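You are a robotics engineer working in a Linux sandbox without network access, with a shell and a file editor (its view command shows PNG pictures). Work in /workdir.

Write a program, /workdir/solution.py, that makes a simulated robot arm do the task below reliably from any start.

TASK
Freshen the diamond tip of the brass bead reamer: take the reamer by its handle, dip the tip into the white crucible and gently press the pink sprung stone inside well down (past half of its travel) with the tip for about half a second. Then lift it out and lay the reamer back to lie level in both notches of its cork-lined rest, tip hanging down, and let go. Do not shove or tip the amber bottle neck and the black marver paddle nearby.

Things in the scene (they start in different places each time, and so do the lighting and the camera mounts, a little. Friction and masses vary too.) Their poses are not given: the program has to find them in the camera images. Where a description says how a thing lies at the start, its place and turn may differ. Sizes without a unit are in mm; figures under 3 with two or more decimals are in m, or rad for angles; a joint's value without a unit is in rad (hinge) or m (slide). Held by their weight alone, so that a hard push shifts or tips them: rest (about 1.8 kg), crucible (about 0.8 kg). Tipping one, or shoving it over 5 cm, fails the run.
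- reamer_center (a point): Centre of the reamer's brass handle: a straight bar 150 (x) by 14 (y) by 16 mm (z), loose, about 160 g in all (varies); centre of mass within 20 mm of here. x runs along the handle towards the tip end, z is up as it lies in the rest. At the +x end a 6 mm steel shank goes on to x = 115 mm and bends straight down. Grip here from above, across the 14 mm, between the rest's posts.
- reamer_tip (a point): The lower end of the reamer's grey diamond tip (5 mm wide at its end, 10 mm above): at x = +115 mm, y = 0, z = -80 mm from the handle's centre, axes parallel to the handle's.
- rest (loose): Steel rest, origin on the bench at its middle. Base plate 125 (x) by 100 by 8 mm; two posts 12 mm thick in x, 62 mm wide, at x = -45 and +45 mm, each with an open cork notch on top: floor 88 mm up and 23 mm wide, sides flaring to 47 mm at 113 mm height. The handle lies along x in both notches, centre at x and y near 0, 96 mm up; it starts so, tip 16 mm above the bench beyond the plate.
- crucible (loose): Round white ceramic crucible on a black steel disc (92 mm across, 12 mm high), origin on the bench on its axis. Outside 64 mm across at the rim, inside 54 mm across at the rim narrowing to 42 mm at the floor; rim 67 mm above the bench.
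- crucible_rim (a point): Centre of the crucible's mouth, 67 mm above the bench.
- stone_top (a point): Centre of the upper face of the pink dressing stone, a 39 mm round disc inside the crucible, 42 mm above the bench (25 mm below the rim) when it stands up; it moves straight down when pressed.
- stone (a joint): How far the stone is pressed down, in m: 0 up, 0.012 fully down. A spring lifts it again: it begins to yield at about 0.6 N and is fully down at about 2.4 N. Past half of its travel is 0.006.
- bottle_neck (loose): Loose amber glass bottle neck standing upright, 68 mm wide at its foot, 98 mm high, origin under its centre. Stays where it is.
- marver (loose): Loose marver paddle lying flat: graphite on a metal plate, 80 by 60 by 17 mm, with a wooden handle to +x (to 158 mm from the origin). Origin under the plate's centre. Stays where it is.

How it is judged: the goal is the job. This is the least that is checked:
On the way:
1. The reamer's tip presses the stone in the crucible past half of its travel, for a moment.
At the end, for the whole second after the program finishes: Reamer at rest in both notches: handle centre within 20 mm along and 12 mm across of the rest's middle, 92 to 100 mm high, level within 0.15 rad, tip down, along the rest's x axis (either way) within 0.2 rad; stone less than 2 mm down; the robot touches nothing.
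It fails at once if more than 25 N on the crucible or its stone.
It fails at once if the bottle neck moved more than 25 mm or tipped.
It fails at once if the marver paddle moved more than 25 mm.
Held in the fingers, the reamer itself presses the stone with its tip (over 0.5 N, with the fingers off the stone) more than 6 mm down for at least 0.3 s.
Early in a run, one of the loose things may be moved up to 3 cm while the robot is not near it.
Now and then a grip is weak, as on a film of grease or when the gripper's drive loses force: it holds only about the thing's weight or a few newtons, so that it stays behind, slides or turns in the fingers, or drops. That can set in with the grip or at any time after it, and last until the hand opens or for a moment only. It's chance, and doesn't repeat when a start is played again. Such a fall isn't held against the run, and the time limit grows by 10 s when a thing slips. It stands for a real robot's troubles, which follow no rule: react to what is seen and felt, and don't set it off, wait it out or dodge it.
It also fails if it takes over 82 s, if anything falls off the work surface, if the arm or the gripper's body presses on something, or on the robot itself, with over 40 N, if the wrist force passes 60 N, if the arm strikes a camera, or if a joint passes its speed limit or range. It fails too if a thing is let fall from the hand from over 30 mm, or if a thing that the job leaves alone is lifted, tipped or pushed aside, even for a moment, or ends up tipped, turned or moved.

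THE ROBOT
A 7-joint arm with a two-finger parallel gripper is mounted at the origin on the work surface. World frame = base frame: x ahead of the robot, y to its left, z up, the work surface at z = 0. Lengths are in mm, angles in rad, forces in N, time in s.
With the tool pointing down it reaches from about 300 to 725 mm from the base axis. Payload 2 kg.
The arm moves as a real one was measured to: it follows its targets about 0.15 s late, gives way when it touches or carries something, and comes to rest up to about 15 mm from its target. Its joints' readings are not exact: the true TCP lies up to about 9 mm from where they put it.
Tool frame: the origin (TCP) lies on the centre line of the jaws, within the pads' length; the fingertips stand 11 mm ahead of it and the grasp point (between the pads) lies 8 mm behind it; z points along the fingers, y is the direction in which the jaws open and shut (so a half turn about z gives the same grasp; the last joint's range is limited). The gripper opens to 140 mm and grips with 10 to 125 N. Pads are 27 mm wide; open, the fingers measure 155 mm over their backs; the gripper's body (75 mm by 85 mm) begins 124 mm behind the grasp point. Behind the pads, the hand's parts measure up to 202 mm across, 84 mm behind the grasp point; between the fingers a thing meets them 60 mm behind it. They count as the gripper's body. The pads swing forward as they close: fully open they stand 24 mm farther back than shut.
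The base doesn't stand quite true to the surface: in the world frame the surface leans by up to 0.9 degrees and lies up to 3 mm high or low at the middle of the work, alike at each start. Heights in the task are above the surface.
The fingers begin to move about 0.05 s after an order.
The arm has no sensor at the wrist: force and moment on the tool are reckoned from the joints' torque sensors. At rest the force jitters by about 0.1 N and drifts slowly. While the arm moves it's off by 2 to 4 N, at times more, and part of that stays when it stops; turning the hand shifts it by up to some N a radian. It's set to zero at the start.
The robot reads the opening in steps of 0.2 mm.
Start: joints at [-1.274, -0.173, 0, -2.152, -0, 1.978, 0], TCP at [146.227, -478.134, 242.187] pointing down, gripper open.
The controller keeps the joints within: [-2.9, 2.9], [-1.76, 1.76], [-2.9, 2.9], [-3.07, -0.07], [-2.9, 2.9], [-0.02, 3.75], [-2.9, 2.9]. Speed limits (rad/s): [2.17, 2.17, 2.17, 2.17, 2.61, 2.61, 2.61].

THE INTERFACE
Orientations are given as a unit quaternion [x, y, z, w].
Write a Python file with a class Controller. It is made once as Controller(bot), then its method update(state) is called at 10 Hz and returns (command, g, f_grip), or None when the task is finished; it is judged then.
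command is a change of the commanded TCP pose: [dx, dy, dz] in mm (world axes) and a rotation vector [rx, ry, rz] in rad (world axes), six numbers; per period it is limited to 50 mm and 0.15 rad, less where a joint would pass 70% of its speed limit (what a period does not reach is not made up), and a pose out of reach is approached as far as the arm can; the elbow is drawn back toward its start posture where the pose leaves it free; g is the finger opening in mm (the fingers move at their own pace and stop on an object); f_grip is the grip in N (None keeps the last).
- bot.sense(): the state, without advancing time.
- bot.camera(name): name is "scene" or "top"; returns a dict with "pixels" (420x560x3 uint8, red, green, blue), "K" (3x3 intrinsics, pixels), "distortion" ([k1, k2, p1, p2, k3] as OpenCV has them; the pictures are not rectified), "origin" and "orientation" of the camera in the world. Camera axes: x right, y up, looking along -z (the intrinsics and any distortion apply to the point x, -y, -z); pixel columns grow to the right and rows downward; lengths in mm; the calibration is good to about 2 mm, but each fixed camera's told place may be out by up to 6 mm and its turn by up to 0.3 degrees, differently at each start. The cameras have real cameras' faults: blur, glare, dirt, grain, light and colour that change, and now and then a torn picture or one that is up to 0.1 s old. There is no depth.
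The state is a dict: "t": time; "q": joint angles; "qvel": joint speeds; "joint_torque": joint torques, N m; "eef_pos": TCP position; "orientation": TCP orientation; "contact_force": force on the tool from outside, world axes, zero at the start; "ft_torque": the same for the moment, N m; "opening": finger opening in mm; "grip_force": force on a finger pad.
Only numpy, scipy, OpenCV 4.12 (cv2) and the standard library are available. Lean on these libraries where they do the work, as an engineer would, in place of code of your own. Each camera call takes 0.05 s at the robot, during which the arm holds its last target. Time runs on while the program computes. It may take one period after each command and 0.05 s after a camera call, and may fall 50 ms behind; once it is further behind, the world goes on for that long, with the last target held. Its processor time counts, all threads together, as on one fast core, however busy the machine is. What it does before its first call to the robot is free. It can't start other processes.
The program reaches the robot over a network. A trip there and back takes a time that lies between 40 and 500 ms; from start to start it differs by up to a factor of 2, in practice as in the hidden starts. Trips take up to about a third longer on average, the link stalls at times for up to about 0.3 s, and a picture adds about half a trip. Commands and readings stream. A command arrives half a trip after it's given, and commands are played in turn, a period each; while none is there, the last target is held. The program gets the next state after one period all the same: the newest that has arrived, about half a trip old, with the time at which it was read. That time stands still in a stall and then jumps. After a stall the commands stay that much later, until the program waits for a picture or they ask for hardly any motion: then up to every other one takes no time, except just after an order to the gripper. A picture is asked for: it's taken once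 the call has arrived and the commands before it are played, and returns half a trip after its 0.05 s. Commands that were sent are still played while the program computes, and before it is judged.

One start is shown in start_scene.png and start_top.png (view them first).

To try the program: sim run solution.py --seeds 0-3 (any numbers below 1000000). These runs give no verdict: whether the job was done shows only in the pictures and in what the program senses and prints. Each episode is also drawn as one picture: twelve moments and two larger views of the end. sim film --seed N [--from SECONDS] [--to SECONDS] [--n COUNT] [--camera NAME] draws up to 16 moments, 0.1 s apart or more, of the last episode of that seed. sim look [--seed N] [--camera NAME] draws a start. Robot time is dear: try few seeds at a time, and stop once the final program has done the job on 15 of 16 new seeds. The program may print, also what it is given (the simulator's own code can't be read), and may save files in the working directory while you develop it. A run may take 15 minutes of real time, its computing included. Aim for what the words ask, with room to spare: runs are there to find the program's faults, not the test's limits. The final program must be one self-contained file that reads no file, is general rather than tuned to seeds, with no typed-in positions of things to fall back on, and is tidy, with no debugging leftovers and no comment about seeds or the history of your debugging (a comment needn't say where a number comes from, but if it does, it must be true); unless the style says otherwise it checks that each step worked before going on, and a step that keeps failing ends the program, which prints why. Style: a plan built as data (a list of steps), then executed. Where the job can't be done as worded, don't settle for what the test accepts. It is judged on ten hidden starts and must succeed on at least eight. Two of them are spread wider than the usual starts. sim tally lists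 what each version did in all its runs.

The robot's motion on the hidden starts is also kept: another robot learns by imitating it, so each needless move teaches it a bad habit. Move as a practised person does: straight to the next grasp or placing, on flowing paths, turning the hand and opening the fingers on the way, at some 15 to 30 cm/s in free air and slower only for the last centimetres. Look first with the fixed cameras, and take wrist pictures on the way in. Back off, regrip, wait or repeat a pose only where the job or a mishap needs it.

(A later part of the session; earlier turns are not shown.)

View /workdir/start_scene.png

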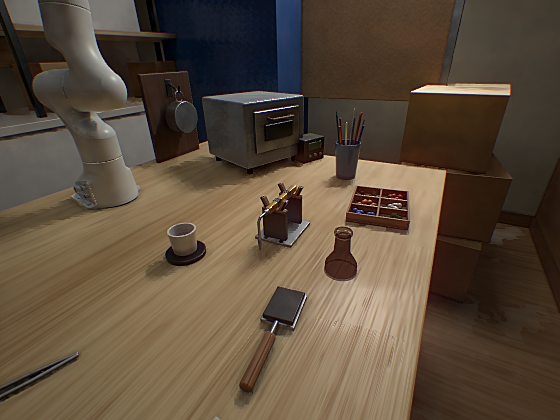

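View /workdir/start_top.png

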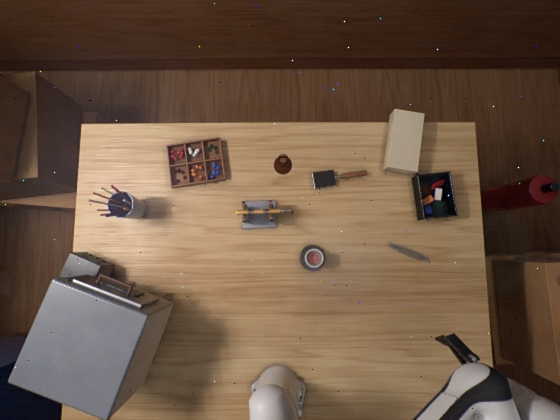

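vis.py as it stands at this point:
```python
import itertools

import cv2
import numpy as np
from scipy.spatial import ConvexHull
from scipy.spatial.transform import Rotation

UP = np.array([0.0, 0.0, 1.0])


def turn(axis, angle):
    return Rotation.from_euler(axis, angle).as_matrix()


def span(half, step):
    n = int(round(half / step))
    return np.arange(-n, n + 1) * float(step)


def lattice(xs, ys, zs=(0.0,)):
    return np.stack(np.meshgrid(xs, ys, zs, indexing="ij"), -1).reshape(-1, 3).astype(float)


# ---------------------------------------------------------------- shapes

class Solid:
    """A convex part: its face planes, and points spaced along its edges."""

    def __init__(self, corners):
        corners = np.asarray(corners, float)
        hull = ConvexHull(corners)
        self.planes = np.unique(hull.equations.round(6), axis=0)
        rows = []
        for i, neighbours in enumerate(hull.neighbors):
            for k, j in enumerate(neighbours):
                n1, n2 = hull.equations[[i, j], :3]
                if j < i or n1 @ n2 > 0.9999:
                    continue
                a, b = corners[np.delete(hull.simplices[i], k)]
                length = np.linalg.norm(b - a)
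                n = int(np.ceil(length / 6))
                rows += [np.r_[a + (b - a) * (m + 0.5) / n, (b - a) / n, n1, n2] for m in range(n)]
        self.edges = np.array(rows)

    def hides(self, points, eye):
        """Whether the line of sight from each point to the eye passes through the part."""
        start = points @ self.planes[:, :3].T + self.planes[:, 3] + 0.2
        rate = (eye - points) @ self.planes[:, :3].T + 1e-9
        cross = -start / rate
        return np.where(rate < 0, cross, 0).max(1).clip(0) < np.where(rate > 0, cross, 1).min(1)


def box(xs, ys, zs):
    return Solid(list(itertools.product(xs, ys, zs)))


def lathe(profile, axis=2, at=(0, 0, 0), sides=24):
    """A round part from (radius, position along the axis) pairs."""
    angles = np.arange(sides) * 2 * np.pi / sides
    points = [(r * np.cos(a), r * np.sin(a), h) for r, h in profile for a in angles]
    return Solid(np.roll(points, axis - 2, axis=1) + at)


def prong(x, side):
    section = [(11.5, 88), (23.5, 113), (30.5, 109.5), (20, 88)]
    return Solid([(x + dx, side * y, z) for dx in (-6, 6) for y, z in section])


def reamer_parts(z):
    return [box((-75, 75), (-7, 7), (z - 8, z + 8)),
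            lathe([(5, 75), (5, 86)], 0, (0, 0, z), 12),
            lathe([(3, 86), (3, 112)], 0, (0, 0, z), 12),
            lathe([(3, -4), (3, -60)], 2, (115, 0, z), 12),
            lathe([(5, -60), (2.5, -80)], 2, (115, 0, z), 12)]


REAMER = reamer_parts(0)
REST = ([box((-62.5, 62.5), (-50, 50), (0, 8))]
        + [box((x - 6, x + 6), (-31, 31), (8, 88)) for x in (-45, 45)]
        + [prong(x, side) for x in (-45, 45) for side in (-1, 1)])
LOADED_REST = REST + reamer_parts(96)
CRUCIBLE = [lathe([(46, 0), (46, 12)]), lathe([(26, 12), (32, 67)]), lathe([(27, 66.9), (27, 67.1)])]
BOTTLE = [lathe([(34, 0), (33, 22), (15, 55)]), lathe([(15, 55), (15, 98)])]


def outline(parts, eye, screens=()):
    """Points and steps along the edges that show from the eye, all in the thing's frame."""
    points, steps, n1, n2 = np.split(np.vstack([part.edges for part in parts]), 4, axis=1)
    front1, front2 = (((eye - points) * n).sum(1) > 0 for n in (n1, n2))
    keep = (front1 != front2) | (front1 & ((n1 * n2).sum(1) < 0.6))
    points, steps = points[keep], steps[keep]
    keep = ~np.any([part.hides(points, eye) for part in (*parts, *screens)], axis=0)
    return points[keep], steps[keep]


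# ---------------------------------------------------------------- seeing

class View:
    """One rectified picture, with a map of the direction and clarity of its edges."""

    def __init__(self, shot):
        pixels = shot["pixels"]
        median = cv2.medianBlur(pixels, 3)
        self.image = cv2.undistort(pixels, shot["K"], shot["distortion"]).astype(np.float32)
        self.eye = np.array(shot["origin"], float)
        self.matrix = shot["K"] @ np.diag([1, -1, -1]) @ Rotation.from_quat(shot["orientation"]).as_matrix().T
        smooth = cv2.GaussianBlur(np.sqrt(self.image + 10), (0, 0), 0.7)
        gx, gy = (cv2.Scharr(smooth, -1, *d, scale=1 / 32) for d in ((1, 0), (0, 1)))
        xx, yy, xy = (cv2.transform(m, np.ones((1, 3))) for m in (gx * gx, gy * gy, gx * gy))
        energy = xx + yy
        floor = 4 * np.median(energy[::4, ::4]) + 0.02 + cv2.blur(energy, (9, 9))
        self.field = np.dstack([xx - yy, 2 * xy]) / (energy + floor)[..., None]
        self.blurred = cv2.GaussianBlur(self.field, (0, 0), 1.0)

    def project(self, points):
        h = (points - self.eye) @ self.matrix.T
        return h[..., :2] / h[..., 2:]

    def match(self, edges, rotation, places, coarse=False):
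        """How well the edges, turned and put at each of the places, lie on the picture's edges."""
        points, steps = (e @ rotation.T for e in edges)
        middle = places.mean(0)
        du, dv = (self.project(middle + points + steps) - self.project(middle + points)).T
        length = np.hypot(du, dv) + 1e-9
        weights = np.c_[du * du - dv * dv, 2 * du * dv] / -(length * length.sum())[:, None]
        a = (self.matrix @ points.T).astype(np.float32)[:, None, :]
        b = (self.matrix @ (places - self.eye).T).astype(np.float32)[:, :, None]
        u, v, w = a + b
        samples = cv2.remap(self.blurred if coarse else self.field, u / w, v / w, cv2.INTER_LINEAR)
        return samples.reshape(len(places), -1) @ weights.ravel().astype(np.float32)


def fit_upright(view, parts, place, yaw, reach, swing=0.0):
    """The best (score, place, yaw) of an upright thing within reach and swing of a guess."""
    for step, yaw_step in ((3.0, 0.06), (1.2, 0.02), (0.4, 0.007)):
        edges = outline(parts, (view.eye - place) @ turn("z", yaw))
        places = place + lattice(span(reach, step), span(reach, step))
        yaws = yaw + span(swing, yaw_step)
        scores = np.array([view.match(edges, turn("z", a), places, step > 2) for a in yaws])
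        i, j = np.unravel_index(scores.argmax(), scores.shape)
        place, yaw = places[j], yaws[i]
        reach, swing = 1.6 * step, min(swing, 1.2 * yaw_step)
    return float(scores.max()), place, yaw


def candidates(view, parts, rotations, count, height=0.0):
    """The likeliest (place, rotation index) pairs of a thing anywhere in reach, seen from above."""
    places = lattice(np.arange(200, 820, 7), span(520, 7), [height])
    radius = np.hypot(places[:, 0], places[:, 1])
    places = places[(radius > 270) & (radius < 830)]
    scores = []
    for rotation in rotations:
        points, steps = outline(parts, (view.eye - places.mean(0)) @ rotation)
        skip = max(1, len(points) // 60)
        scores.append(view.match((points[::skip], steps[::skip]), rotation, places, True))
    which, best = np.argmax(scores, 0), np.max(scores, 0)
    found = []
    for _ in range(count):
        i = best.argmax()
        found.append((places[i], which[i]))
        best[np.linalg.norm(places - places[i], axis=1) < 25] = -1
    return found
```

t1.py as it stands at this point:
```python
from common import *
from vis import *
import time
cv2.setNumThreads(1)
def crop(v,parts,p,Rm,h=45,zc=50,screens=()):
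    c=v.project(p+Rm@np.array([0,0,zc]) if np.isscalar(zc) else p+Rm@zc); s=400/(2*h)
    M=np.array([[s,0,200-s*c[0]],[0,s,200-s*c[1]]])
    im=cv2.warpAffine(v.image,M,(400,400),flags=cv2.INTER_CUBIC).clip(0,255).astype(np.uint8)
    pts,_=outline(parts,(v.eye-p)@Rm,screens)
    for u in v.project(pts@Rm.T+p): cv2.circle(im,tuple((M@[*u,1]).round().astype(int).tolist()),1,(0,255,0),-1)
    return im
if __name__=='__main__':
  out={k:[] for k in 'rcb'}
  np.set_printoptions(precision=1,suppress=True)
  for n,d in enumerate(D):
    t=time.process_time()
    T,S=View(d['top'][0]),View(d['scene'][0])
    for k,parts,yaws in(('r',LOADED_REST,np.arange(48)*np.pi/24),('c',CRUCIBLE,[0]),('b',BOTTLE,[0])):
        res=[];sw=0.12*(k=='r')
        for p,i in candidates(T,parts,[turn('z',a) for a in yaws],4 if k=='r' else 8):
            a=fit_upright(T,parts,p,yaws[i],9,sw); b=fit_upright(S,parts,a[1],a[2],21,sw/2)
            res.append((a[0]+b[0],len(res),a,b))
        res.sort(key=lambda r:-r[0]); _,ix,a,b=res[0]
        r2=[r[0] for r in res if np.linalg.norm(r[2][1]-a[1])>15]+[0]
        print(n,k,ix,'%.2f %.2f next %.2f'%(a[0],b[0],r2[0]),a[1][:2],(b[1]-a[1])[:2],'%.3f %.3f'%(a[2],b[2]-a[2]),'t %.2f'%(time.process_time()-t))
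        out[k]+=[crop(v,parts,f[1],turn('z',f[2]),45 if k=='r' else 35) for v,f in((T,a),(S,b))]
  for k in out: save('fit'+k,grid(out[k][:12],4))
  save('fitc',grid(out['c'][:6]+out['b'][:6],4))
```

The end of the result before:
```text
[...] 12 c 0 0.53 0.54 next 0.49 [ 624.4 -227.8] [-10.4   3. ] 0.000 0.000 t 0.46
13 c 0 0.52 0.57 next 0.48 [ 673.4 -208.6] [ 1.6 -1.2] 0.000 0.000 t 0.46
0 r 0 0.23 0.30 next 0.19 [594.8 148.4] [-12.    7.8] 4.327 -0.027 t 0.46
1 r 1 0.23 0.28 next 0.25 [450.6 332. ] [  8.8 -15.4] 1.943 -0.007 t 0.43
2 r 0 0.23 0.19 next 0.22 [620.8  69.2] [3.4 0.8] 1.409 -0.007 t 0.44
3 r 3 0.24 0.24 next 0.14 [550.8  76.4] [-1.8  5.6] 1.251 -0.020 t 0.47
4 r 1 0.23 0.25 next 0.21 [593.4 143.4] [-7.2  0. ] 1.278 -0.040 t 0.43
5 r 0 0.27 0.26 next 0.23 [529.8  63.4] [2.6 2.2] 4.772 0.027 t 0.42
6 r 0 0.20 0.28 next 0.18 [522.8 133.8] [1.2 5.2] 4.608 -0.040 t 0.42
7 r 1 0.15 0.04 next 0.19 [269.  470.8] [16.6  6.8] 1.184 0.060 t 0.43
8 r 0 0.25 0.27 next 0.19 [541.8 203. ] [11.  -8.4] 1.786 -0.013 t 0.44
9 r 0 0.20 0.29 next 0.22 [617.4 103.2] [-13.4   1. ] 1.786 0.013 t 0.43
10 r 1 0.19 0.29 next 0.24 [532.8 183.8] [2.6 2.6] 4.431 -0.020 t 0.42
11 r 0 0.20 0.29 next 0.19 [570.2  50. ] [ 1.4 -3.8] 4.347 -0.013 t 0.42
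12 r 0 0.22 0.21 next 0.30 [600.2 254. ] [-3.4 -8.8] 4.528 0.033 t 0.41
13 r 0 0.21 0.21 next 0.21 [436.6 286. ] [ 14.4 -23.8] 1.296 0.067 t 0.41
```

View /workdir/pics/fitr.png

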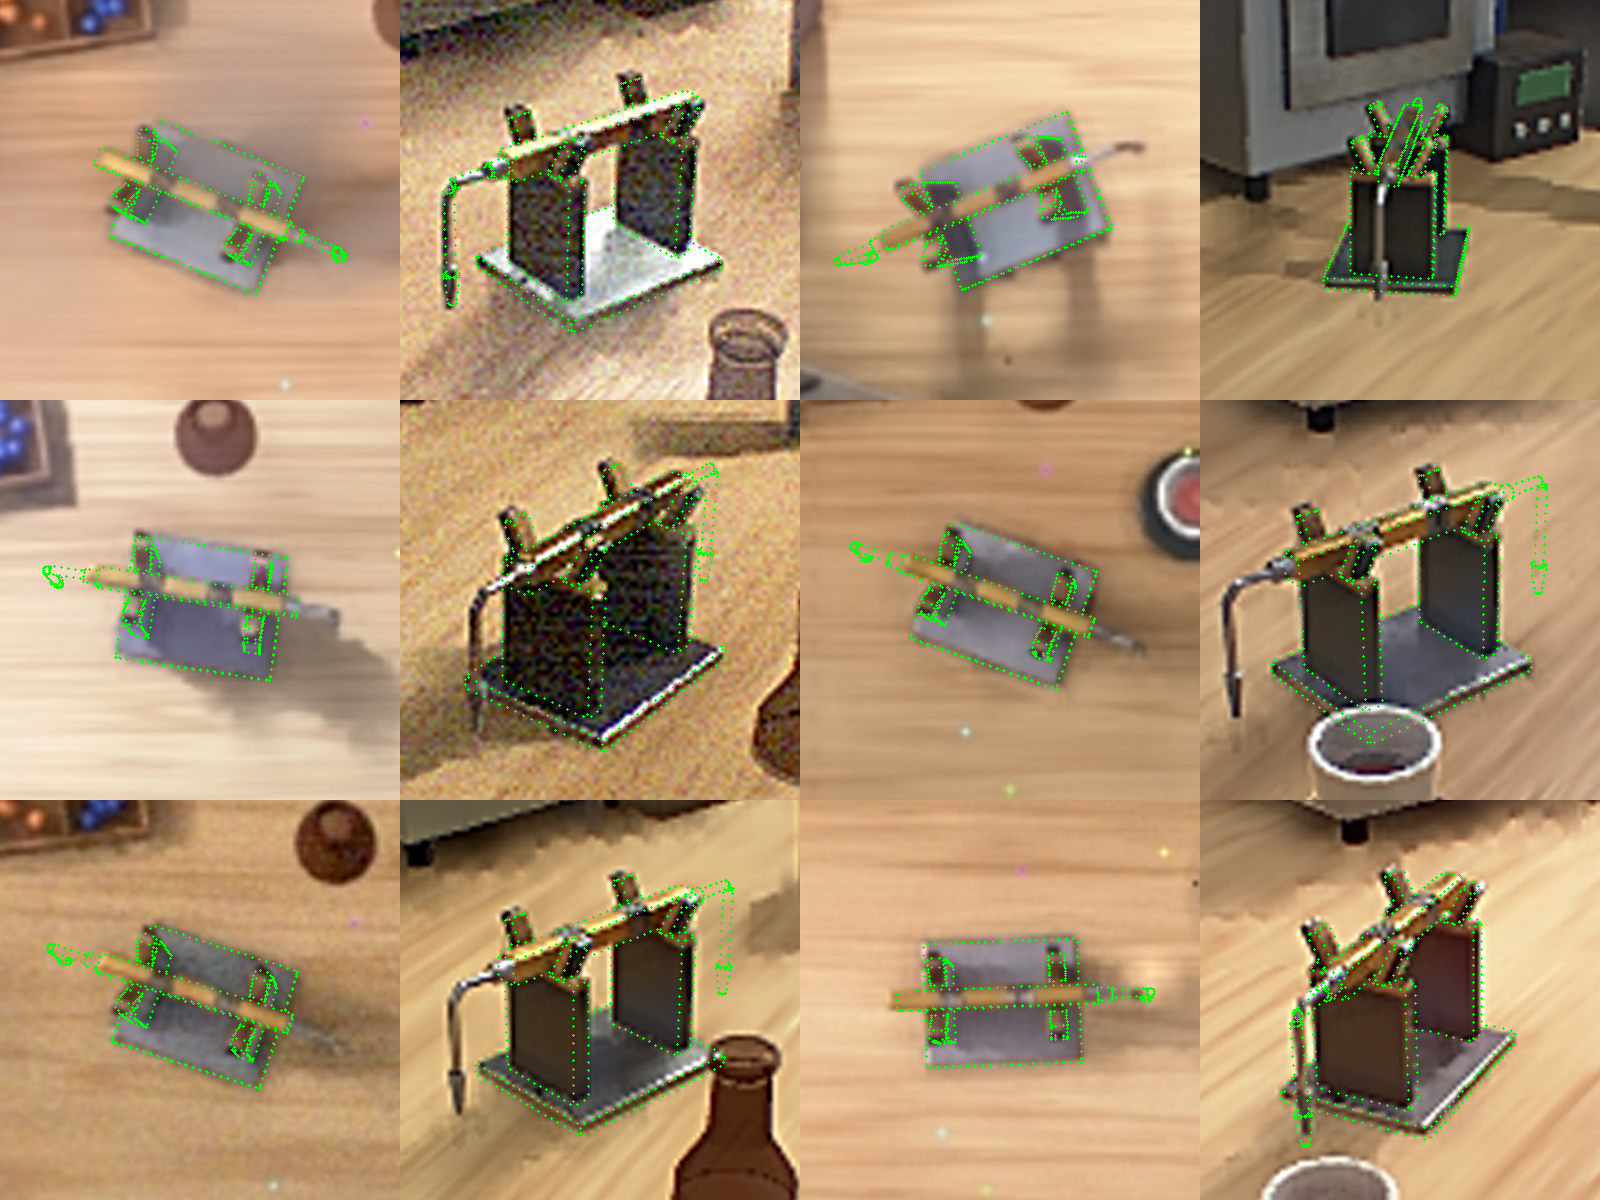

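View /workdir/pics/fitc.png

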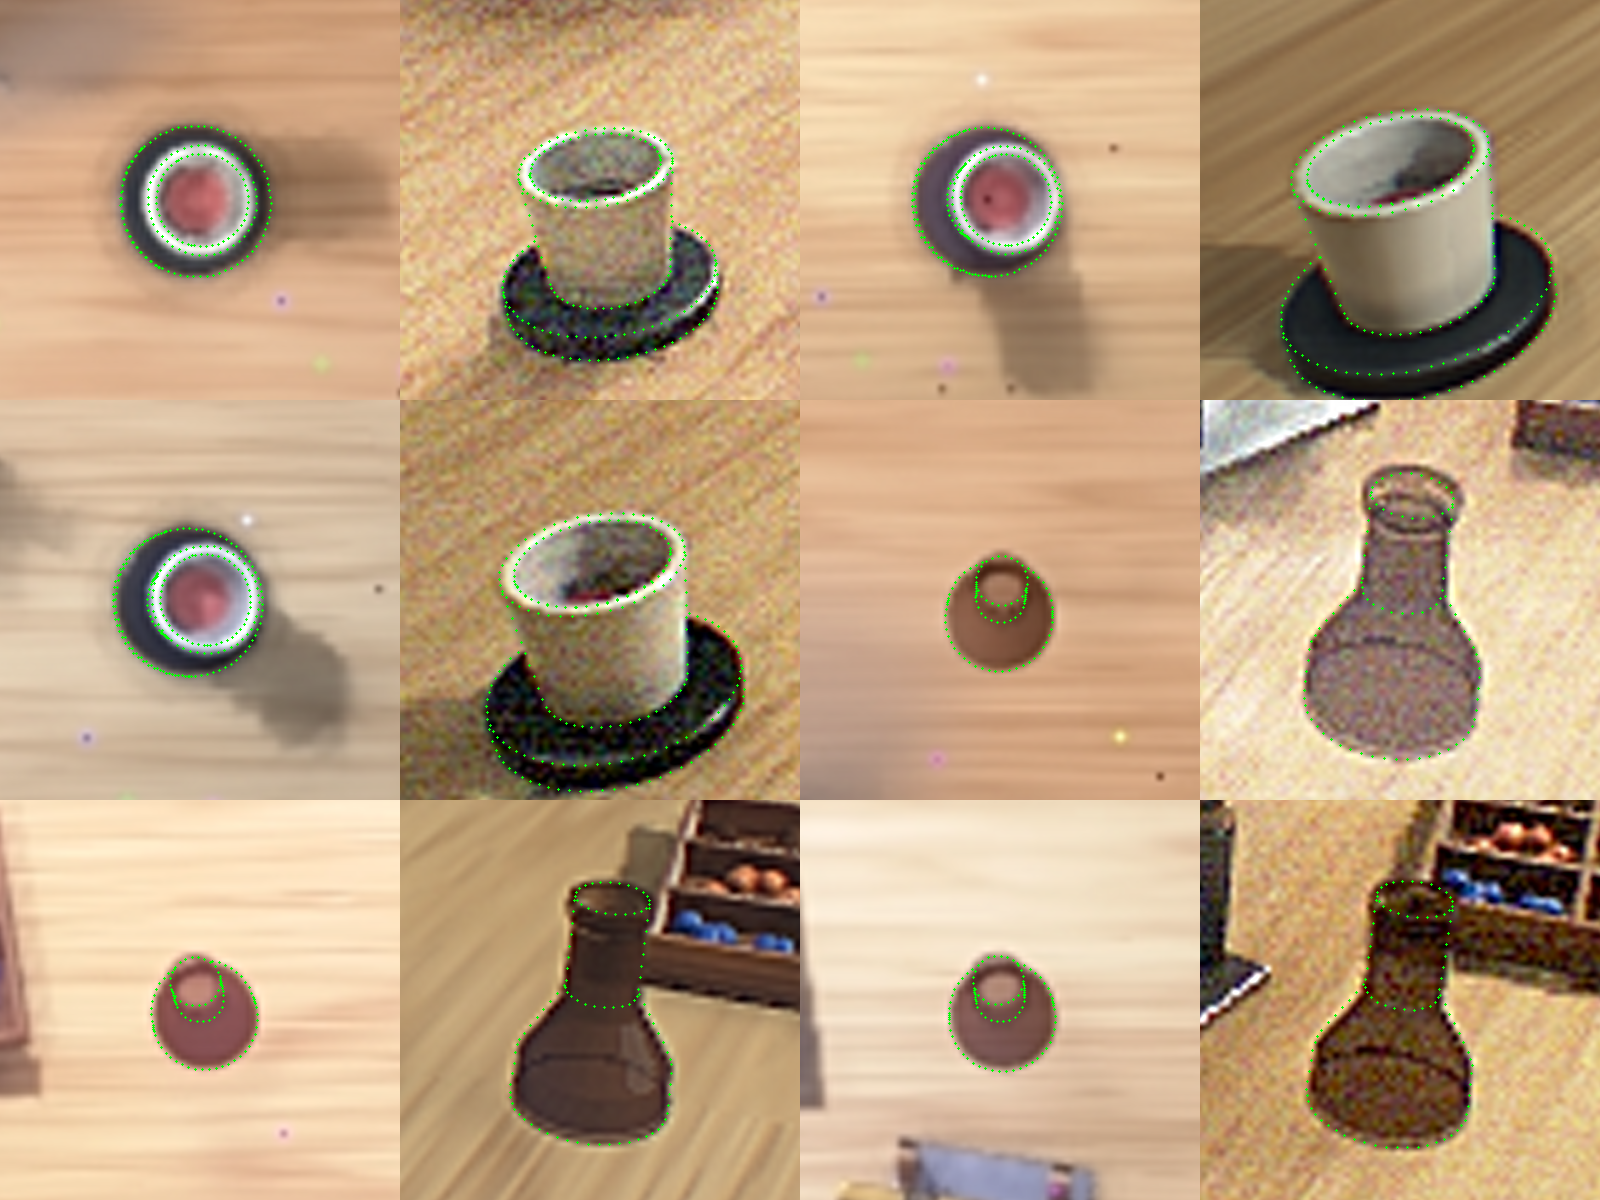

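```bash
cd /workdir; python3 - <<'E'
s=open('vis.py').read()
s=s.replace('''        median = cv2.medianBlur(pixels, 3)\n''','')
s=s.replace('''            lathe([(3, 86), (3, 112)], 0, (0, 0, z), 12),
            lathe([(3, -4), (3, -60)], 2, (115, 0, z), 12),
            lathe([(5, -60), (2.5, -80)], 2, (115, 0, z), 12)]''','''            lathe([(3, 86), (3, 110)], 0, (0, 0, z), 12),
            lathe([(3, -5), (3, -56)], 2, (115, 0, z), 12),
            lathe([(5, -56), (2.5, -80)], 2, (115, 0, z), 12)]''')
s=s.replace('''CRUCIBLE = [''','''REST_FROM_ABOVE = [box((-62.5, 62.5), (-50, 50), (5, 6)), box((-75, 75), (-7, 7), (99, 100))]
CRUCIBLE = [''')
open('vis.py','w').write(s)
E
cat > t2.py <<'E'
from t1 import *
out=[]
np.set_printoptions(precision=2,suppress=True)
yaws=np.arange(24)*np.pi/24
for n,d in enumerate(D):
  for f in (0,2):
    t=time.process_time()
    T,S=View(d['top'][f]),View(d['scene'][f])
    res=[fit_upright(T,REST_FROM_ABOVE,p,yaws[i],6,.06) for p,i in candidates(T,REST_FROM_ABOVE,[turn('z',a) for a in yaws],6)]
    sc=np.array([r[0] for r in res]); a=res[sc.argmax()]
    A=[fit_upright(T,LOADED_REST,a[1],a[2]+k,3,.06) for k in(0,-np.pi)]
    B=[fit_upright(S,LOADED_REST,a[1],a[2]+k,30,.06) for k in(0,-np.pi)]
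    print(n,sc,a[1][:2],A[1][1][:2]-a[1][:2],B[1][1][:2]-a[1][:2],np.array([x[0] for x in A+B]),'%.3f %.3f %.3f'%(a[2]-np.pi,A[1][2],B[1][2]),'t %.2f'%(time.process_time()-t))
E
OPENBLAS_NUM_THREADS=1 python3 t2.py
```

```text
0 [0.25 0.22 0.33 0.22 0.27 0.21] [593.6 146.8] [0.8 0.8] [-10.8  10. ] [0.23 0.23 0.29 0.3 ] -1.963 -1.956 -1.983 t 0.24
0 [0.25 0.22 0.33 0.22 0.27 0.21] [593.6 146.8] [0.8 0.8] [-10.8   9.2] [0.23 0.23 0.29 0.3 ] -1.963 -1.956 -1.983 t 0.21
1 [0.26 0.29 0.22 0.21 0.3  0.24] [452.8 329.8] [-2.6  3. ] [  6.2 -11.6] [0.23 0.23 0.28 0.29] -1.198 -1.205 -1.205 t 0.20
1 [0.26 0.29 0.23 0.21 0.3  0.24] [452.8 329.8] [-2.6  3. ] [  6.2 -11.6] [0.23 0.23 0.28 0.29] -1.198 -1.205 -1.205 t 0.22
2 [0.22 0.27 0.33 0.24 0.25 0.29] [620.8  67.4] [0.4 2.2] [4.2 2.6] [0.23 0.23 0.19 0.19] -1.735 -1.749 -1.722 t 0.20
2 [0.22 0.27 0.33 0.24 0.25 0.29] [620.8  67.4] [0.4 2.2] [4.2 2.2] [0.23 0.23 0.2  0.2 ] -1.735 -1.749 -1.755 t 0.22
3 [0.19 0.24 0.35 0.18 0.22 0.25] [550.8  76.6] [0.4 0. ] [-1.8  4.4] [0.24 0.24 0.24 0.28] -1.890 -1.890 -1.930 t 0.21
3 [0.19 0.24 0.35 0.18 0.22 0.25] [550.8  76.6] [0.4 0. ] [-1.8  4.4] [0.24 0.24 0.24 0.28] -1.890 -1.890 -1.930 t 0.20
4 [0.32 0.23 0.23 0.18 0.22 0.25] [592.4 140. ] [1.2 3.6] [-6.4  3.8] [0.23 0.23 0.25 0.3 ] -1.893 -1.866 -1.900 t 0.22
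4 [0.22 0.32 0.24 0.19 0.23 0.22] [592.4 140. ] [1.  4.2] [-6.4  3.8] [0.22 0.23 0.25 0.3 ] -1.893 -1.866 -1.900 t 0.20
5 [0.25 0.31 0.4  0.29 0.23 0.23] [530.8  61.8] [-1.2  1.8] [1.8 3.8] [0.27 0.27 0.27 0.27] -1.511 -1.511 -1.484 t 0.19
5 [0.25 0.29 0.4  0.31 0.23 0.24] [530.8  61.8] [-1.2  1.8] [1.8 3.8] [0.27 0.27 0.27 0.27] -1.511 -1.511 -1.484 t 0.18
6 [0.28 0.18 0.22 0.19 0.24 0.18] [522.4 128.2] [0.4 5.4] [ 1.6 10.8] [0.2  0.19 0.27 0.29] -1.689 -1.676 -1.716 t 0.17
6 [0.28 0.19 0.23 0.19 0.23 0.19] [522.4 128.2] [0.8 5.8] [ 1.6 10.8] [0.2  0.19 0.27 0.28] -1.682 -1.683 -1.716 t 0.17
7 [0.24 0.22 0.23 0.27 0.23 0.19] [ 764. -222.] [ 1.  -0.6] [31.2 -5. ] [0.13 0.14 0.05 0.06] -1.359 -1.366 -1.372 t 0.20
7 [0.24 0.22 0.23 0.27 0.23 0.19] [ 764.  -222.8] [0.6 0.4] [ 31.  -34.4] [0.13 0.14 0.05 0.06] -1.373 -1.366 -1.493 t 0.19
8 [0.22 0.27 0.31 0.21 0.23 0.21] [543.4 198.4] [-1.2  4.2] [ 9.4 -3.8] [0.25 0.25 0.27 0.28] -1.369 -1.349 -1.362 t 0.19
8 [0.22 0.26 0.3  0.21 0.23 0.21] [543.4 198.4] [-1.6  4.2] [ 9.4 -3.8] [0.24 0.24 0.27 0.28] -1.369 -1.342 -1.362 t 0.18
9 [0.2  0.23 0.19 0.24 0.21 0.21] [292.2 511.4] [-0.4 -0.8] [15.4 29.4] [0.14 0.12 0.1  0.08] -1.956 -1.969 -2.036 t 0.18
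9 [0.19 0.23 0.19 0.22 0.19 0.21] [698.6 230.6] [ 1.2 -0.8] [  0.2 -36.8] [0.14 0.13 0.03 0.05] -1.440 -1.420 -1.520 t 0.19
10 [0.3  0.24 0.3  0.31 0.27 0.21] [530.8 179. ] [1.4 4.6] [4.4 7.6] [0.2  0.19 0.24 0.29] -1.853 -1.846 -1.873 t 0.17
10 [0.3  0.23 0.3  0.31 0.24 0.21] [530.8 179. ] [1.4 4.6] [4.4 7.6] [0.2  0.19 0.25 0.29] -1.853 -1.846 -1.873 t 0.17
11 [0.25 0.32 0.22 0.3  0.22 0.2 ] [569.2  47.2] [0.8 2.6] [ 2.6 -1.2] [0.2  0.2  0.28 0.29] -1.936 -1.936 -1.956 t 0.18
11 [0.26 0.23 0.32 0.3  0.2  0.23] [568.8  46.4] [0.8 2.6] [ 3.  -0.4] [0.2  0.19 0.28 0.29] -1.943 -1.936 -1.956 t 0.19
12 [0.23 0.23 0.24 0.29 0.21 0.23] [600.6 254. ] [-0.4  0.4] [-4.2 -7.6] [0.21 0.21 0.21 0.22] -1.756 -1.756 -1.723 t 0.18
12 [0.23 0.21 0.23 0.25 0.22 0.28] [600.6 254. ] [-0.4  0.4] [-3.8 -8.4] [0.21 0.21 0.21 0.21] -1.755 -1.755 -1.722 t 0.18
13 [0.28 0.29 0.22 0.23 0.3  0.21] [436.6 286. ] [0.  0.4] [ 13.6 -21.4] [0.21 0.24 0.2  0.23] -1.846 -1.853 -1.820 t 0.19
13 [0.29 0.29 0.22 0.23 0.3  0.21] [436.6 286. ] [0.  0.4] [ 13.6 -21.4] [0.21 0.24 0.2  0.23] -1.846 -1.853 -1.820 t 0.19
```

```bash
cd /workdir; cat > t3.py <<'E'
from t1 import *
L=[]
for n in (7,9,11,6):
    T=View(D[n]['top'][0]);S=View(D[n]['scene'][0])
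    im=cv2.GaussianBlur(T.image,(0,0),.8)
    w=((im[...,0]+im[...,1])/2-im[...,2])/(im.mean(2)+20)
    g=lambda a:cv2.resize(np.dstack([(a*255).clip(0,255).astype(np.uint8)]*3),None,fx=2,fy=2)
    L+=[g((w*1.5+.2)[130:300,140:400]),g(np.linalg.norm(T.field,axis=2)[130:300,140:400]),g(np.linalg.norm(S.field,axis=2)[130:300,140:400])]
save('t',grid(L,3))
E
python3 t3.py
```

View /workdir/pics/t.png

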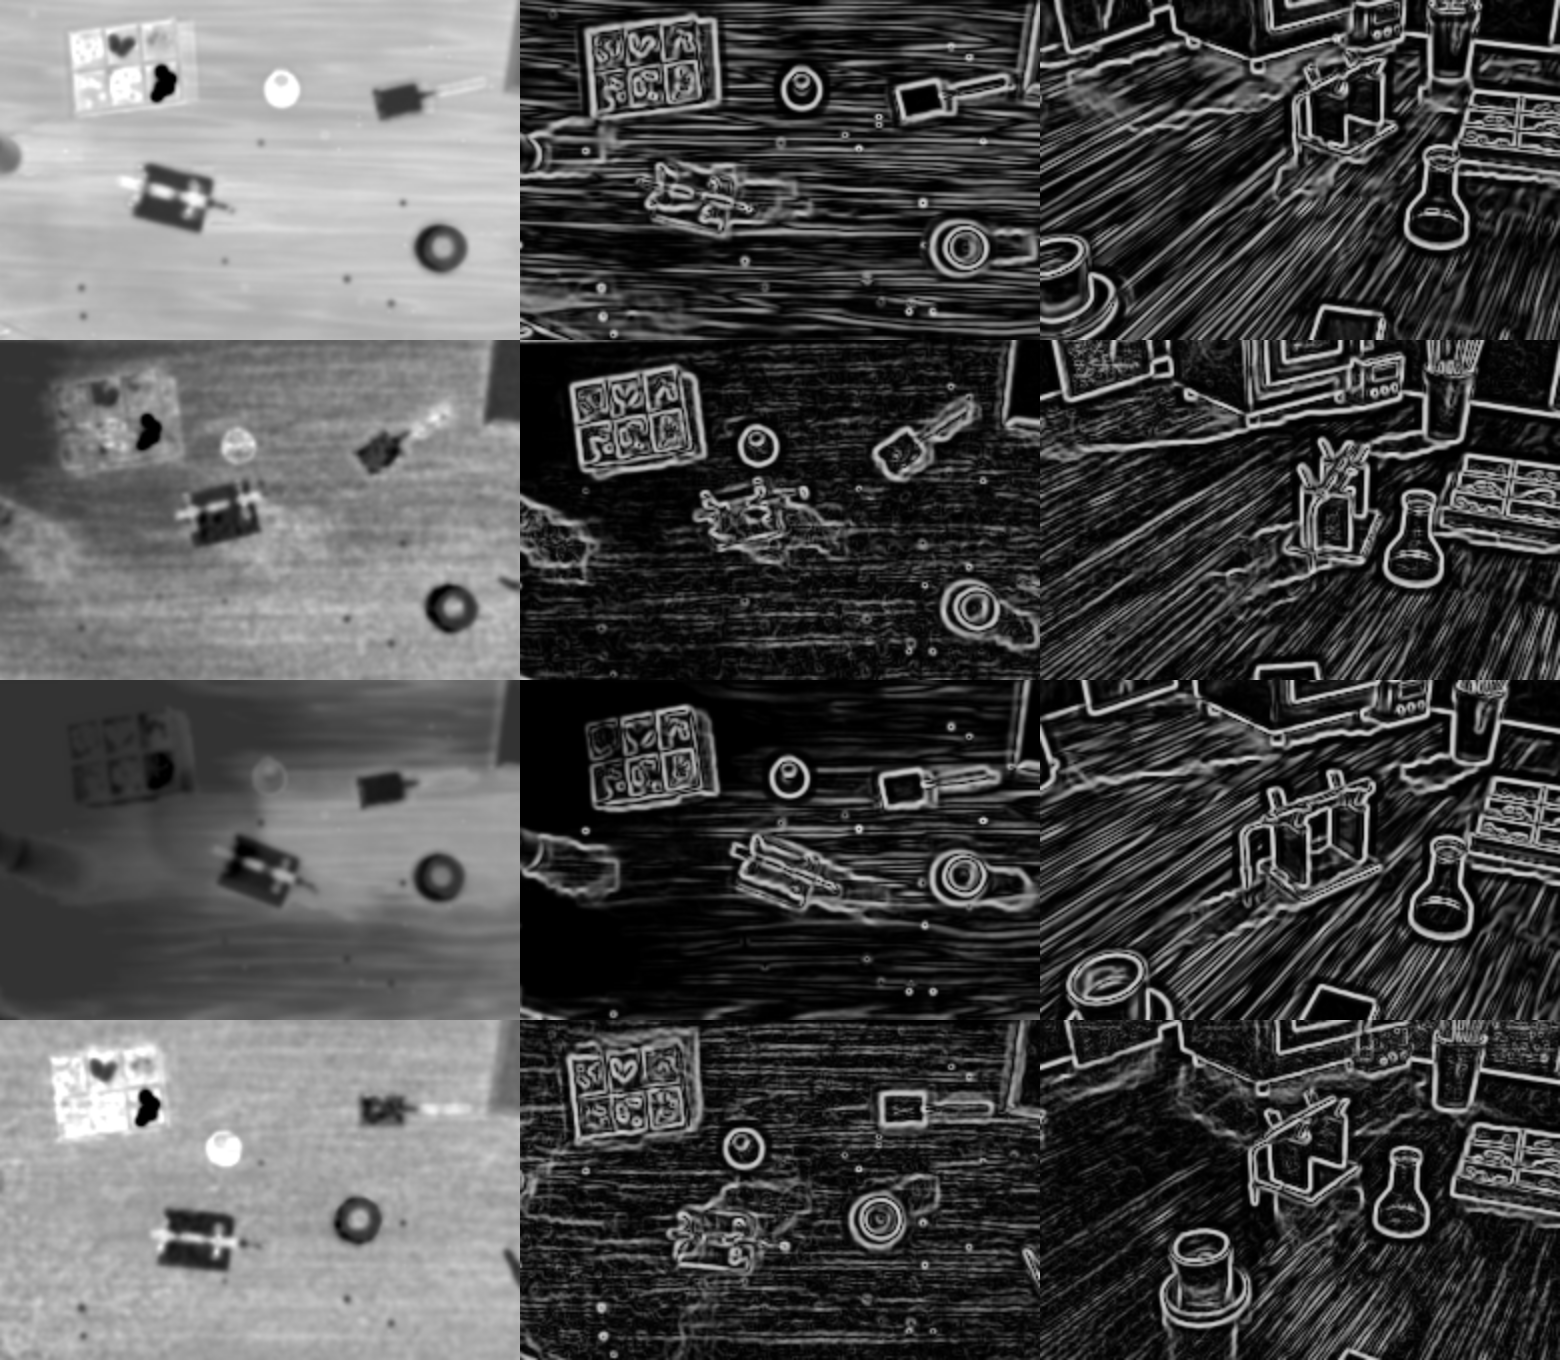

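```bash
cd /workdir; python3 - <<'E'
s=open('vis.py').read()
s=s[:s.index('REAMER = reamer_parts(0)')]+'''class Shape:
    """A thing made of convex parts, recognised by its edges."""

    def __init__(self, parts):
        self.parts = parts
        self.edges = np.split(np.vstack([part.edges for part in parts]), 4, axis=1)

    def visible(self, points, eye):
        return ~np.any([part.hides(points, eye) for part in self.parts], axis=0)

    def marks(self, eye):
        """Points and steps along the edges that show from the eye, in the thing's frame."""
        points, steps, n1, n2 = self.edges
        front1, front2 = (((eye - points) * n).sum(1) > 0 for n in (n1, n2))
        keep = (front1 != front2) | (front1 & ((n1 * n2).sum(1) < 0.6))
        keep[keep] = self.visible(points[keep], eye)
        return points[keep], steps[keep]

    def score(self, view, marks, rotation, places, coarse=False):
        """How well the thing, so turned, agrees with the picture at each of the places."""
        points, steps = (m @ rotation.T for m in marks)
        middle = places.mean(0) + points
        du, dv = (view.project(middle + steps) - view.project(middle)).T
        length = np.hypot(du, dv) + 1e-9
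        weights = np.c_[dv * dv - du * du, -2 * du * dv] / (length * length.sum())[:, None]
        samples = view.sample(view.soft_edges if coarse else view.edges, points, places)
        return samples.reshape(len(places), -1) @ weights.ravel().astype(np.float32)


class Pattern(Shape):
    """A thing recognised by which of its spots are warm in colour (wood, brass) and which grey."""

    def __init__(self, parts, spots):
        super().__init__(parts)
        self.points = np.vstack([points for points, _ in spots])
        self.warmth = np.concatenate([np.full(len(points), w, np.float32) for points, w in spots])

    def marks(self, eye):
        keep = self.visible(self.points, eye)
        return self.points[keep], self.warmth[keep]

    def score(self, view, marks, rotation, places, coarse=False):
        points, warmth = marks
        samples = view.sample(view.warmth, points @ rotation.T, places)
        return samples @ (warmth - warmth.mean()) / (len(warmth) * warmth.std() * np.hypot(samples.std(1), 0.02))


def border(x, y, z):
    return np.vstack([lattice(span(x - 4, 6), (-y, y), [z]), lattice((-x, x), span(y - 4, 6), [z])])


REST_PARTS = ([box((-62.5, 62.5), (-50, 50), (0, 8))]
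              + [box((x - 6, x + 6), (-31, 31), (8, 88)) for x in (-45, 45)]
              + [prong(x, side) for x in (-45, 45) for side in (-1, 1)])
REAMER = Shape(reamer_parts(0))
REST = Shape(REST_PARTS)
LOADED_REST = Shape(REST_PARTS + reamer_parts(96))
REST_FROM_ABOVE = Pattern(LOADED_REST.parts, [
    (border(58.5, 46, 8), 0), (border(67, 54.5, 3), 1),
    (lattice(span(30, 4), (-22, 22), [8]), 0), (lattice(span(28, 4), (-12, 12), [100]), 0),
    (lattice(np.r_[-70:-37:4, -16:17:4, 38:71:4], (-2, 2), [104]), 1.2),
    (lattice(np.r_[79:116:3], [0], [101]), 0.2), (lattice(np.r_[82:116:6], (-11, 11), [96]), 1),
    (lattice(np.r_[-115:-81:6], [0], [96]), 1)])
CRUCIBLE = Shape([lathe([(46, 0), (46, 12)]), lathe([(26, 12), (32, 67)]), lathe([(27, 66.9), (27, 67.1)])])
BOTTLE = Shape([lathe([(34, 0), (33, 22), (15, 55)]), lathe([(15, 55), (15, 98)])])


# ---------------------------------------------------------------- seeing

class View:
    """One rectified picture, as maps of its warmth of colour and of its edges' directions."""

    def __init__(self, shot):
        self.image = cv2.undistort(shot["pixels"], shot["K"], shot["distortion"]).astype(np.float32)
        self.eye = np.array(shot["origin"], float)
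        self.matrix = shot["K"] @ np.diag([1, -1, -1]) @ Rotation.from_quat(shot["orientation"]).as_matrix().T
        smooth = cv2.GaussianBlur(self.image, (0, 0), 0.7)
        red, green, blue = cv2.split(smooth)
        self.warmth = ((red + green) / 2 - blue) / ((red + green + blue) / 3 + 30)
        channels = np.dstack([np.sqrt(smooth + 10), 8 * self.warmth])
        gx, gy = (cv2.Scharr(channels, -1, *d, scale=1 / 32) for d in ((1, 0), (0, 1)))
        xx, yy, xy = (cv2.transform(m, np.ones((1, 4))) for m in (gx * gx, gy * gy, gx * gy))
        energy = xx + yy
        floor = 4 * np.median(energy[::4, ::4]) + 0.15 + 0.5 * cv2.blur(energy, (9, 9))
        self.edges = np.dstack([xx - yy, 2 * xy]) / (energy + floor)[..., None]
        self.soft_edges = cv2.GaussianBlur(self.edges, (0, 0), 1.0)

    def project(self, points):
        h = (points - self.eye) @ self.matrix.T
        return h[..., :2] / h[..., 2:]

    def sample(self, layer, points, places):
        """The layer's values at all the points (columns), shifted to each of the places (rows)."""
        a = (self.matrix @ points.T).astype(np.float32)
        b = (self.matrix @ (places - self.eye).T).astype(np.float32)
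        u, v, w = a[:, None, :] + b[:, :, None]
        return cv2.remap(layer, u / w, v / w, cv2.INTER_LINEAR)


def fit_upright(view, shape, place, yaw, reach, swing=0.0):
    """The best (score, place, yaw) of an upright thing within reach and swing of a guess."""
    for step, yaw_step in ((3.0, 0.06), (1.2, 0.02), (0.4, 0.007)):
        marks = shape.marks((view.eye - place) @ turn("z", yaw))
        places = place + lattice(span(reach, step), span(reach, step))
        yaws = yaw + span(swing, yaw_step)
        scores = np.array([shape.score(view, marks, turn("z", a), places, step > 2) for a in yaws])
        i, j = np.unravel_index(scores.argmax(), scores.shape)
        place, yaw = places[j], yaws[i]
        reach, swing = 1.6 * step, min(swing, 1.6 * yaw_step)
    return Fit(float(scores.max()), place, yaw)


def candidates(view, shape, rotations, count, height=0.0):
    """The likeliest (place, rotation index) pairs of a thing anywhere in reach, seen from above."""
    places = lattice(np.arange(150, 850, 7), span(560, 7), [height])
    radius = np.hypot(places[:, 0], places[:, 1])
    places = places[(radius > 270) & (radius < 850)]
    scores = []
    for rotation in rotations:
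        marks = shape.marks((view.eye - places.mean(0)) @ rotation)
        skip = max(1, len(marks[0]) // 80)
        scores.append(shape.score(view, [m[::skip] for m in marks], rotation, places, True))
    which, best = np.argmax(scores, 0), np.max(scores, 0)
    found = []
    for _ in range(count):
        i = best.argmax()
        found.append((places[i], which[i]))
        best[np.linalg.norm(places - places[i], axis=1) < 25] = -1
    return found
'''
s=s.replace('import itertools\n','import itertools\nfrom collections import deque, namedtuple\n').replace("1.0])\n\n\ndef turn","1.0])\nFit = namedtuple('Fit', 'score place yaw')\n\n\ndef turn")
open('vis.py','w').write(s)
s=open('t1.py').read()
s=s[:s.index("if __name__")].replace("outline(parts,(v.eye-p)@Rm,screens)","parts.marks((v.eye-p)@Rm)")
open('t1.py','w').write(s)
E
cat > t2.py <<'E'
from t1 import *
out=[]
np.set_printoptions(precision=2,suppress=True,linewidth=200)
yaws=np.arange(20)*np.pi/20
for n,d in enumerate(D):
  for f in (0,):
    t=time.process_time()
    T,S=View(d['top'][f]),View(d['scene'][f])
    res=[fit_upright(T,REST_FROM_ABOVE,p,yaws[i]-k,15,.12) for p,i in candidates(T,REST_FROM_ABOVE,[turn('z',a) for a in yaws],3) for k in (0,np.pi)]
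    sc=np.array([r[0] for r in res]); a=res[sc.argmax()]
    A=fit_upright(T,LOADED_REST,a[1],a[2],3,.06)
    B=[fit_upright(S,LOADED_REST,a[1],a[2]+k,30,.06) for k in(0,-np.pi)]
    b=fit_upright(S,REST,a[1],a[2],30,0)
    r=fit_upright(S,REAMER,b[1]+96*UP,a[2],9,0)
    print(n,sc,a[1][:2],A[1][:2]-a[1][:2],B[0][1][:2]-a[1][:2],np.array([x[0] for x in [A]+B+[b,r]]),(r[1]-b[1])@turn('z',a[2])[:,:2],'%.3f %.3f %.3f'%(a[2],A[2]-a[2],B[0][2]-a[2]),'t %.2f'%(time.process_time()-t))
    out+=[crop(T,LOADED_REST,a[1],turn('z',a[2])),crop(S,LOADED_REST,B[0][1],turn('z',B[0][2]))]
save('fitr',grid(out[2:6]+out[12:14]+out[22:28],4))
E
OPENBLAS_NUM_THREADS=1 python3 t2.py
```

View /workdir/pics/fitr.png

```text
0 [0.8  0.88 0.8  0.88 0.48 0.47] [594. 149.] [ 0.4 -0.8] [-11.2   7.4] [0.29 0.35 0.33 0.31 0.33] [5.57 0.1 ] -1.955 0.000 -0.033 t 0.38
1 [0.85 0.91 0.47 0.45 0.59 0.65] [449.8 333.8] [ 0.  -1.2] [  8.4 -14.6] [0.31 0.35 0.34 0.35 0.26] [-7.61 -0.33] -1.210 0.000 0.007 t 0.34
2 [0.86 0.89 0.83 0.86 0.51 0.57] [623.4  72.6] [-1.6 -3. ] [ 1.6 -2.6] [0.31 0.23 0.23 0.2  0.25] [-8.75 -0.11] -1.768 0.013 0.053 t 0.31
3 [0.88 0.93 0.79 0.84 0.49 0.49] [552.   75.6] [-0.8  0.8] [-3.4  6. ] [0.33 0.33 0.29 0.28 0.35] [-0.3 -3.3] -1.918 0.027 -0.013 t 0.32
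4 [0.87 0.93 0.77 0.81 0.5  0.5 ] [594.8 144.6] [-0.4 -1. ] [-8.6 -0.8] [0.3  0.36 0.31 0.32 0.3 ] [1.63 2.03] -1.899 0.013 0.000 t 0.29
5 [0.84 0.87 0.81 0.84 0.75 0.78] [530.6  67.8] [-0.8 -4.2] [ 1.8 -2.2] [0.34 0.33 0.34 0.33 0.24] [-5.79  0.39] -1.504 -0.013 0.020 t 0.30
6 [0.88 0.92 0.83 0.86 0.82 0.85] [522.8 132.6] [0.4 1.2] [1.2 6.2] [0.27 0.35 0.31 0.27 0.39] [ 7.26 -0.3 ] -1.668 0.007 -0.047 t 0.29
7 [0.84 0.93 0.76 0.84 0.48 0.48] [553.  202.2] [ 0. -3.] [3.4 3. ] [0.27 0.31 0.29 0.26 0.31] [-0.32  3.41] -1.781 -0.007 0.007 t 0.30
8 [0.88 0.92 0.67 0.68 0.81 0.84] [541.6 203. ] [ 0.  -0.4] [11.  -8.8] [0.33 0.35 0.33 0.3  0.33] [2.13 0.35] -1.354 0.007 -0.007 t 0.29
9 [0.83 0.83 0.7  0.69 0.78 0.79] [617.6 103.2] [-0.4  0. ] [-14.2   2.2] [0.28 0.38 0.36 0.36 0.28] [-2.95 -1.13] -1.330 -0.027 -0.013 t 0.30
10 [0.89 0.93 0.84 0.88 0.56 0.54] [533.8 182.8] [-1.2 -0.4] [1.4 3.8] [0.28 0.35 0.3  0.28 0.31] [-0.45 -2.01] -1.858 0.007 -0.013 t 0.29
11 [0.82 0.83 0.82 0.82 0.64 0.58] [570.   53.2] [ 0.  -2.6] [ 1.8 -7.2] [0.25 0.34 0.32 0.33 0.37] [-7.06  2.56] -1.952 0.020 -0.007 t 0.30
12 [0.8  0.86 0.78 0.84 0.46 0.47] [599.8 254.2] [ 0.4 -0.4] [-3.4 -7.2] [0.28 0.27 0.26 0.24 0.26] [-5.49  2.72] -1.781 0.027 0.053 t 0.30
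13 [0.82 0.9  0.73 0.81 0.42 0.43] [436.2 285.8] [0.4 0. ] [ 14.4 -22. ] [0.3  0.3  0.26 0.28 0.21] [1.32 3.65] -1.825 -0.020 0.007 t 0.33
```

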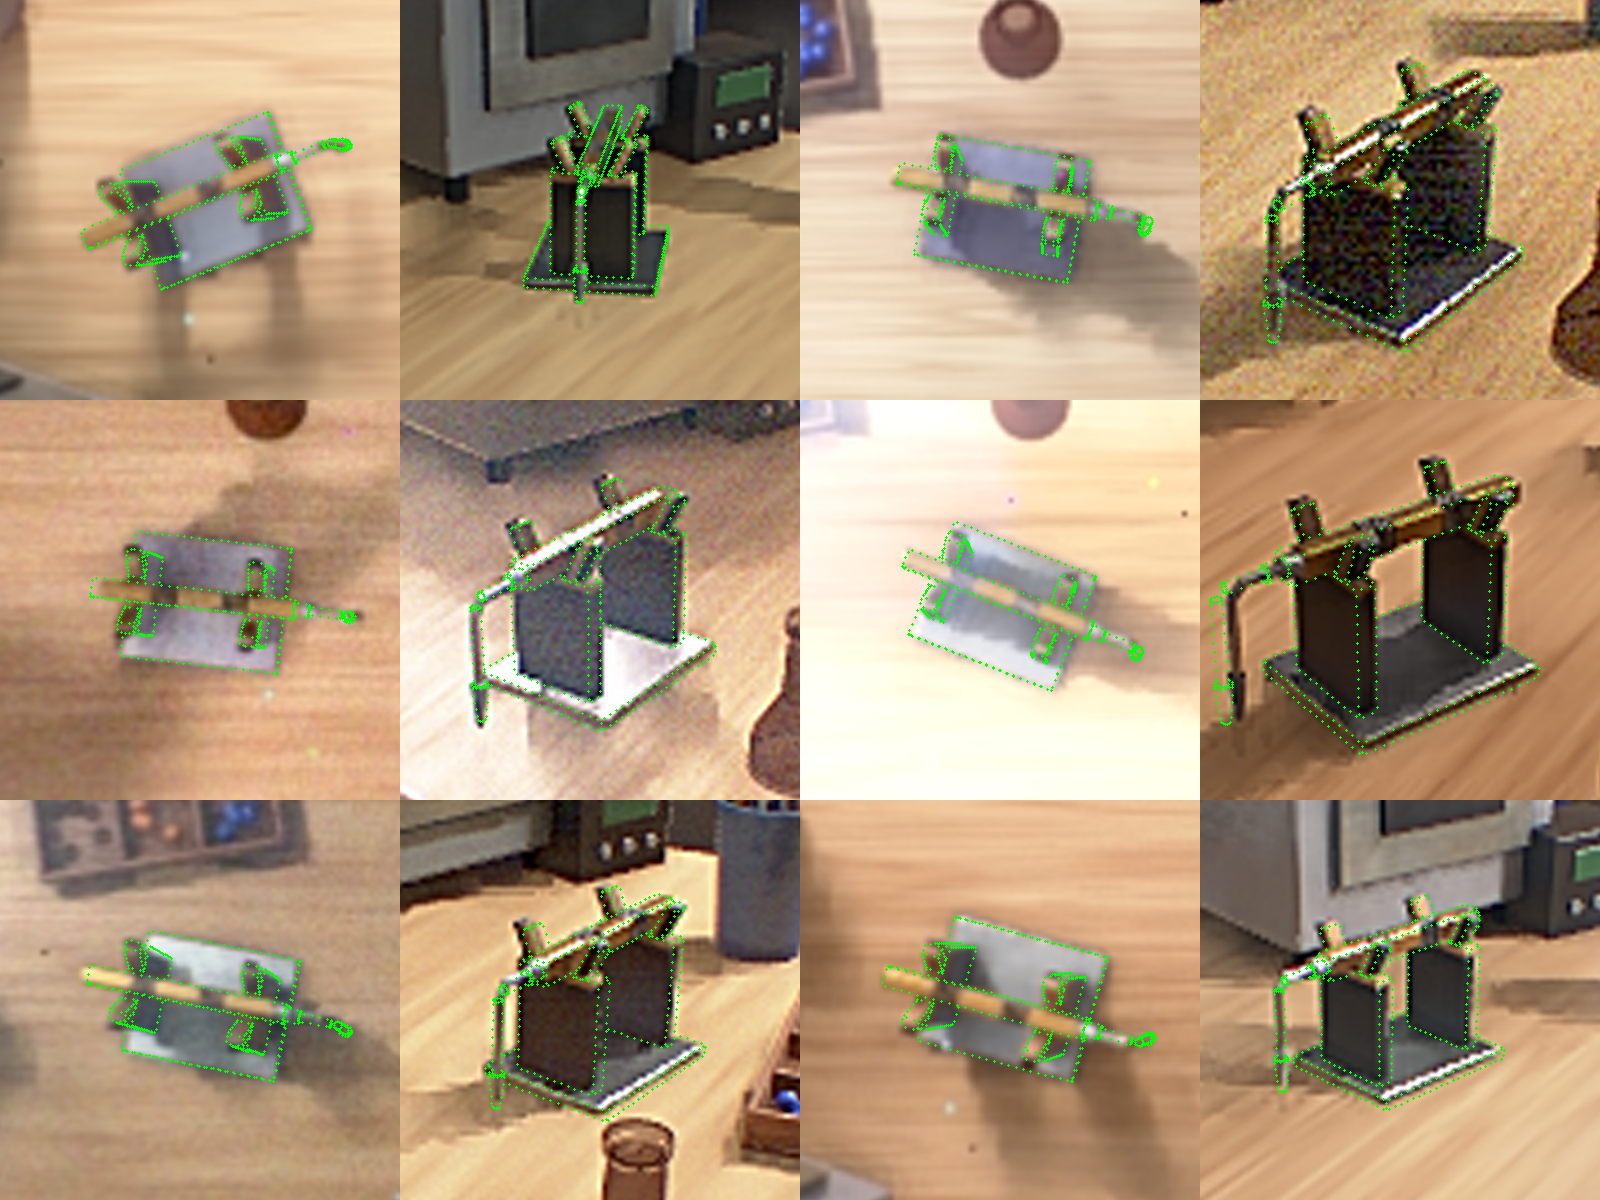

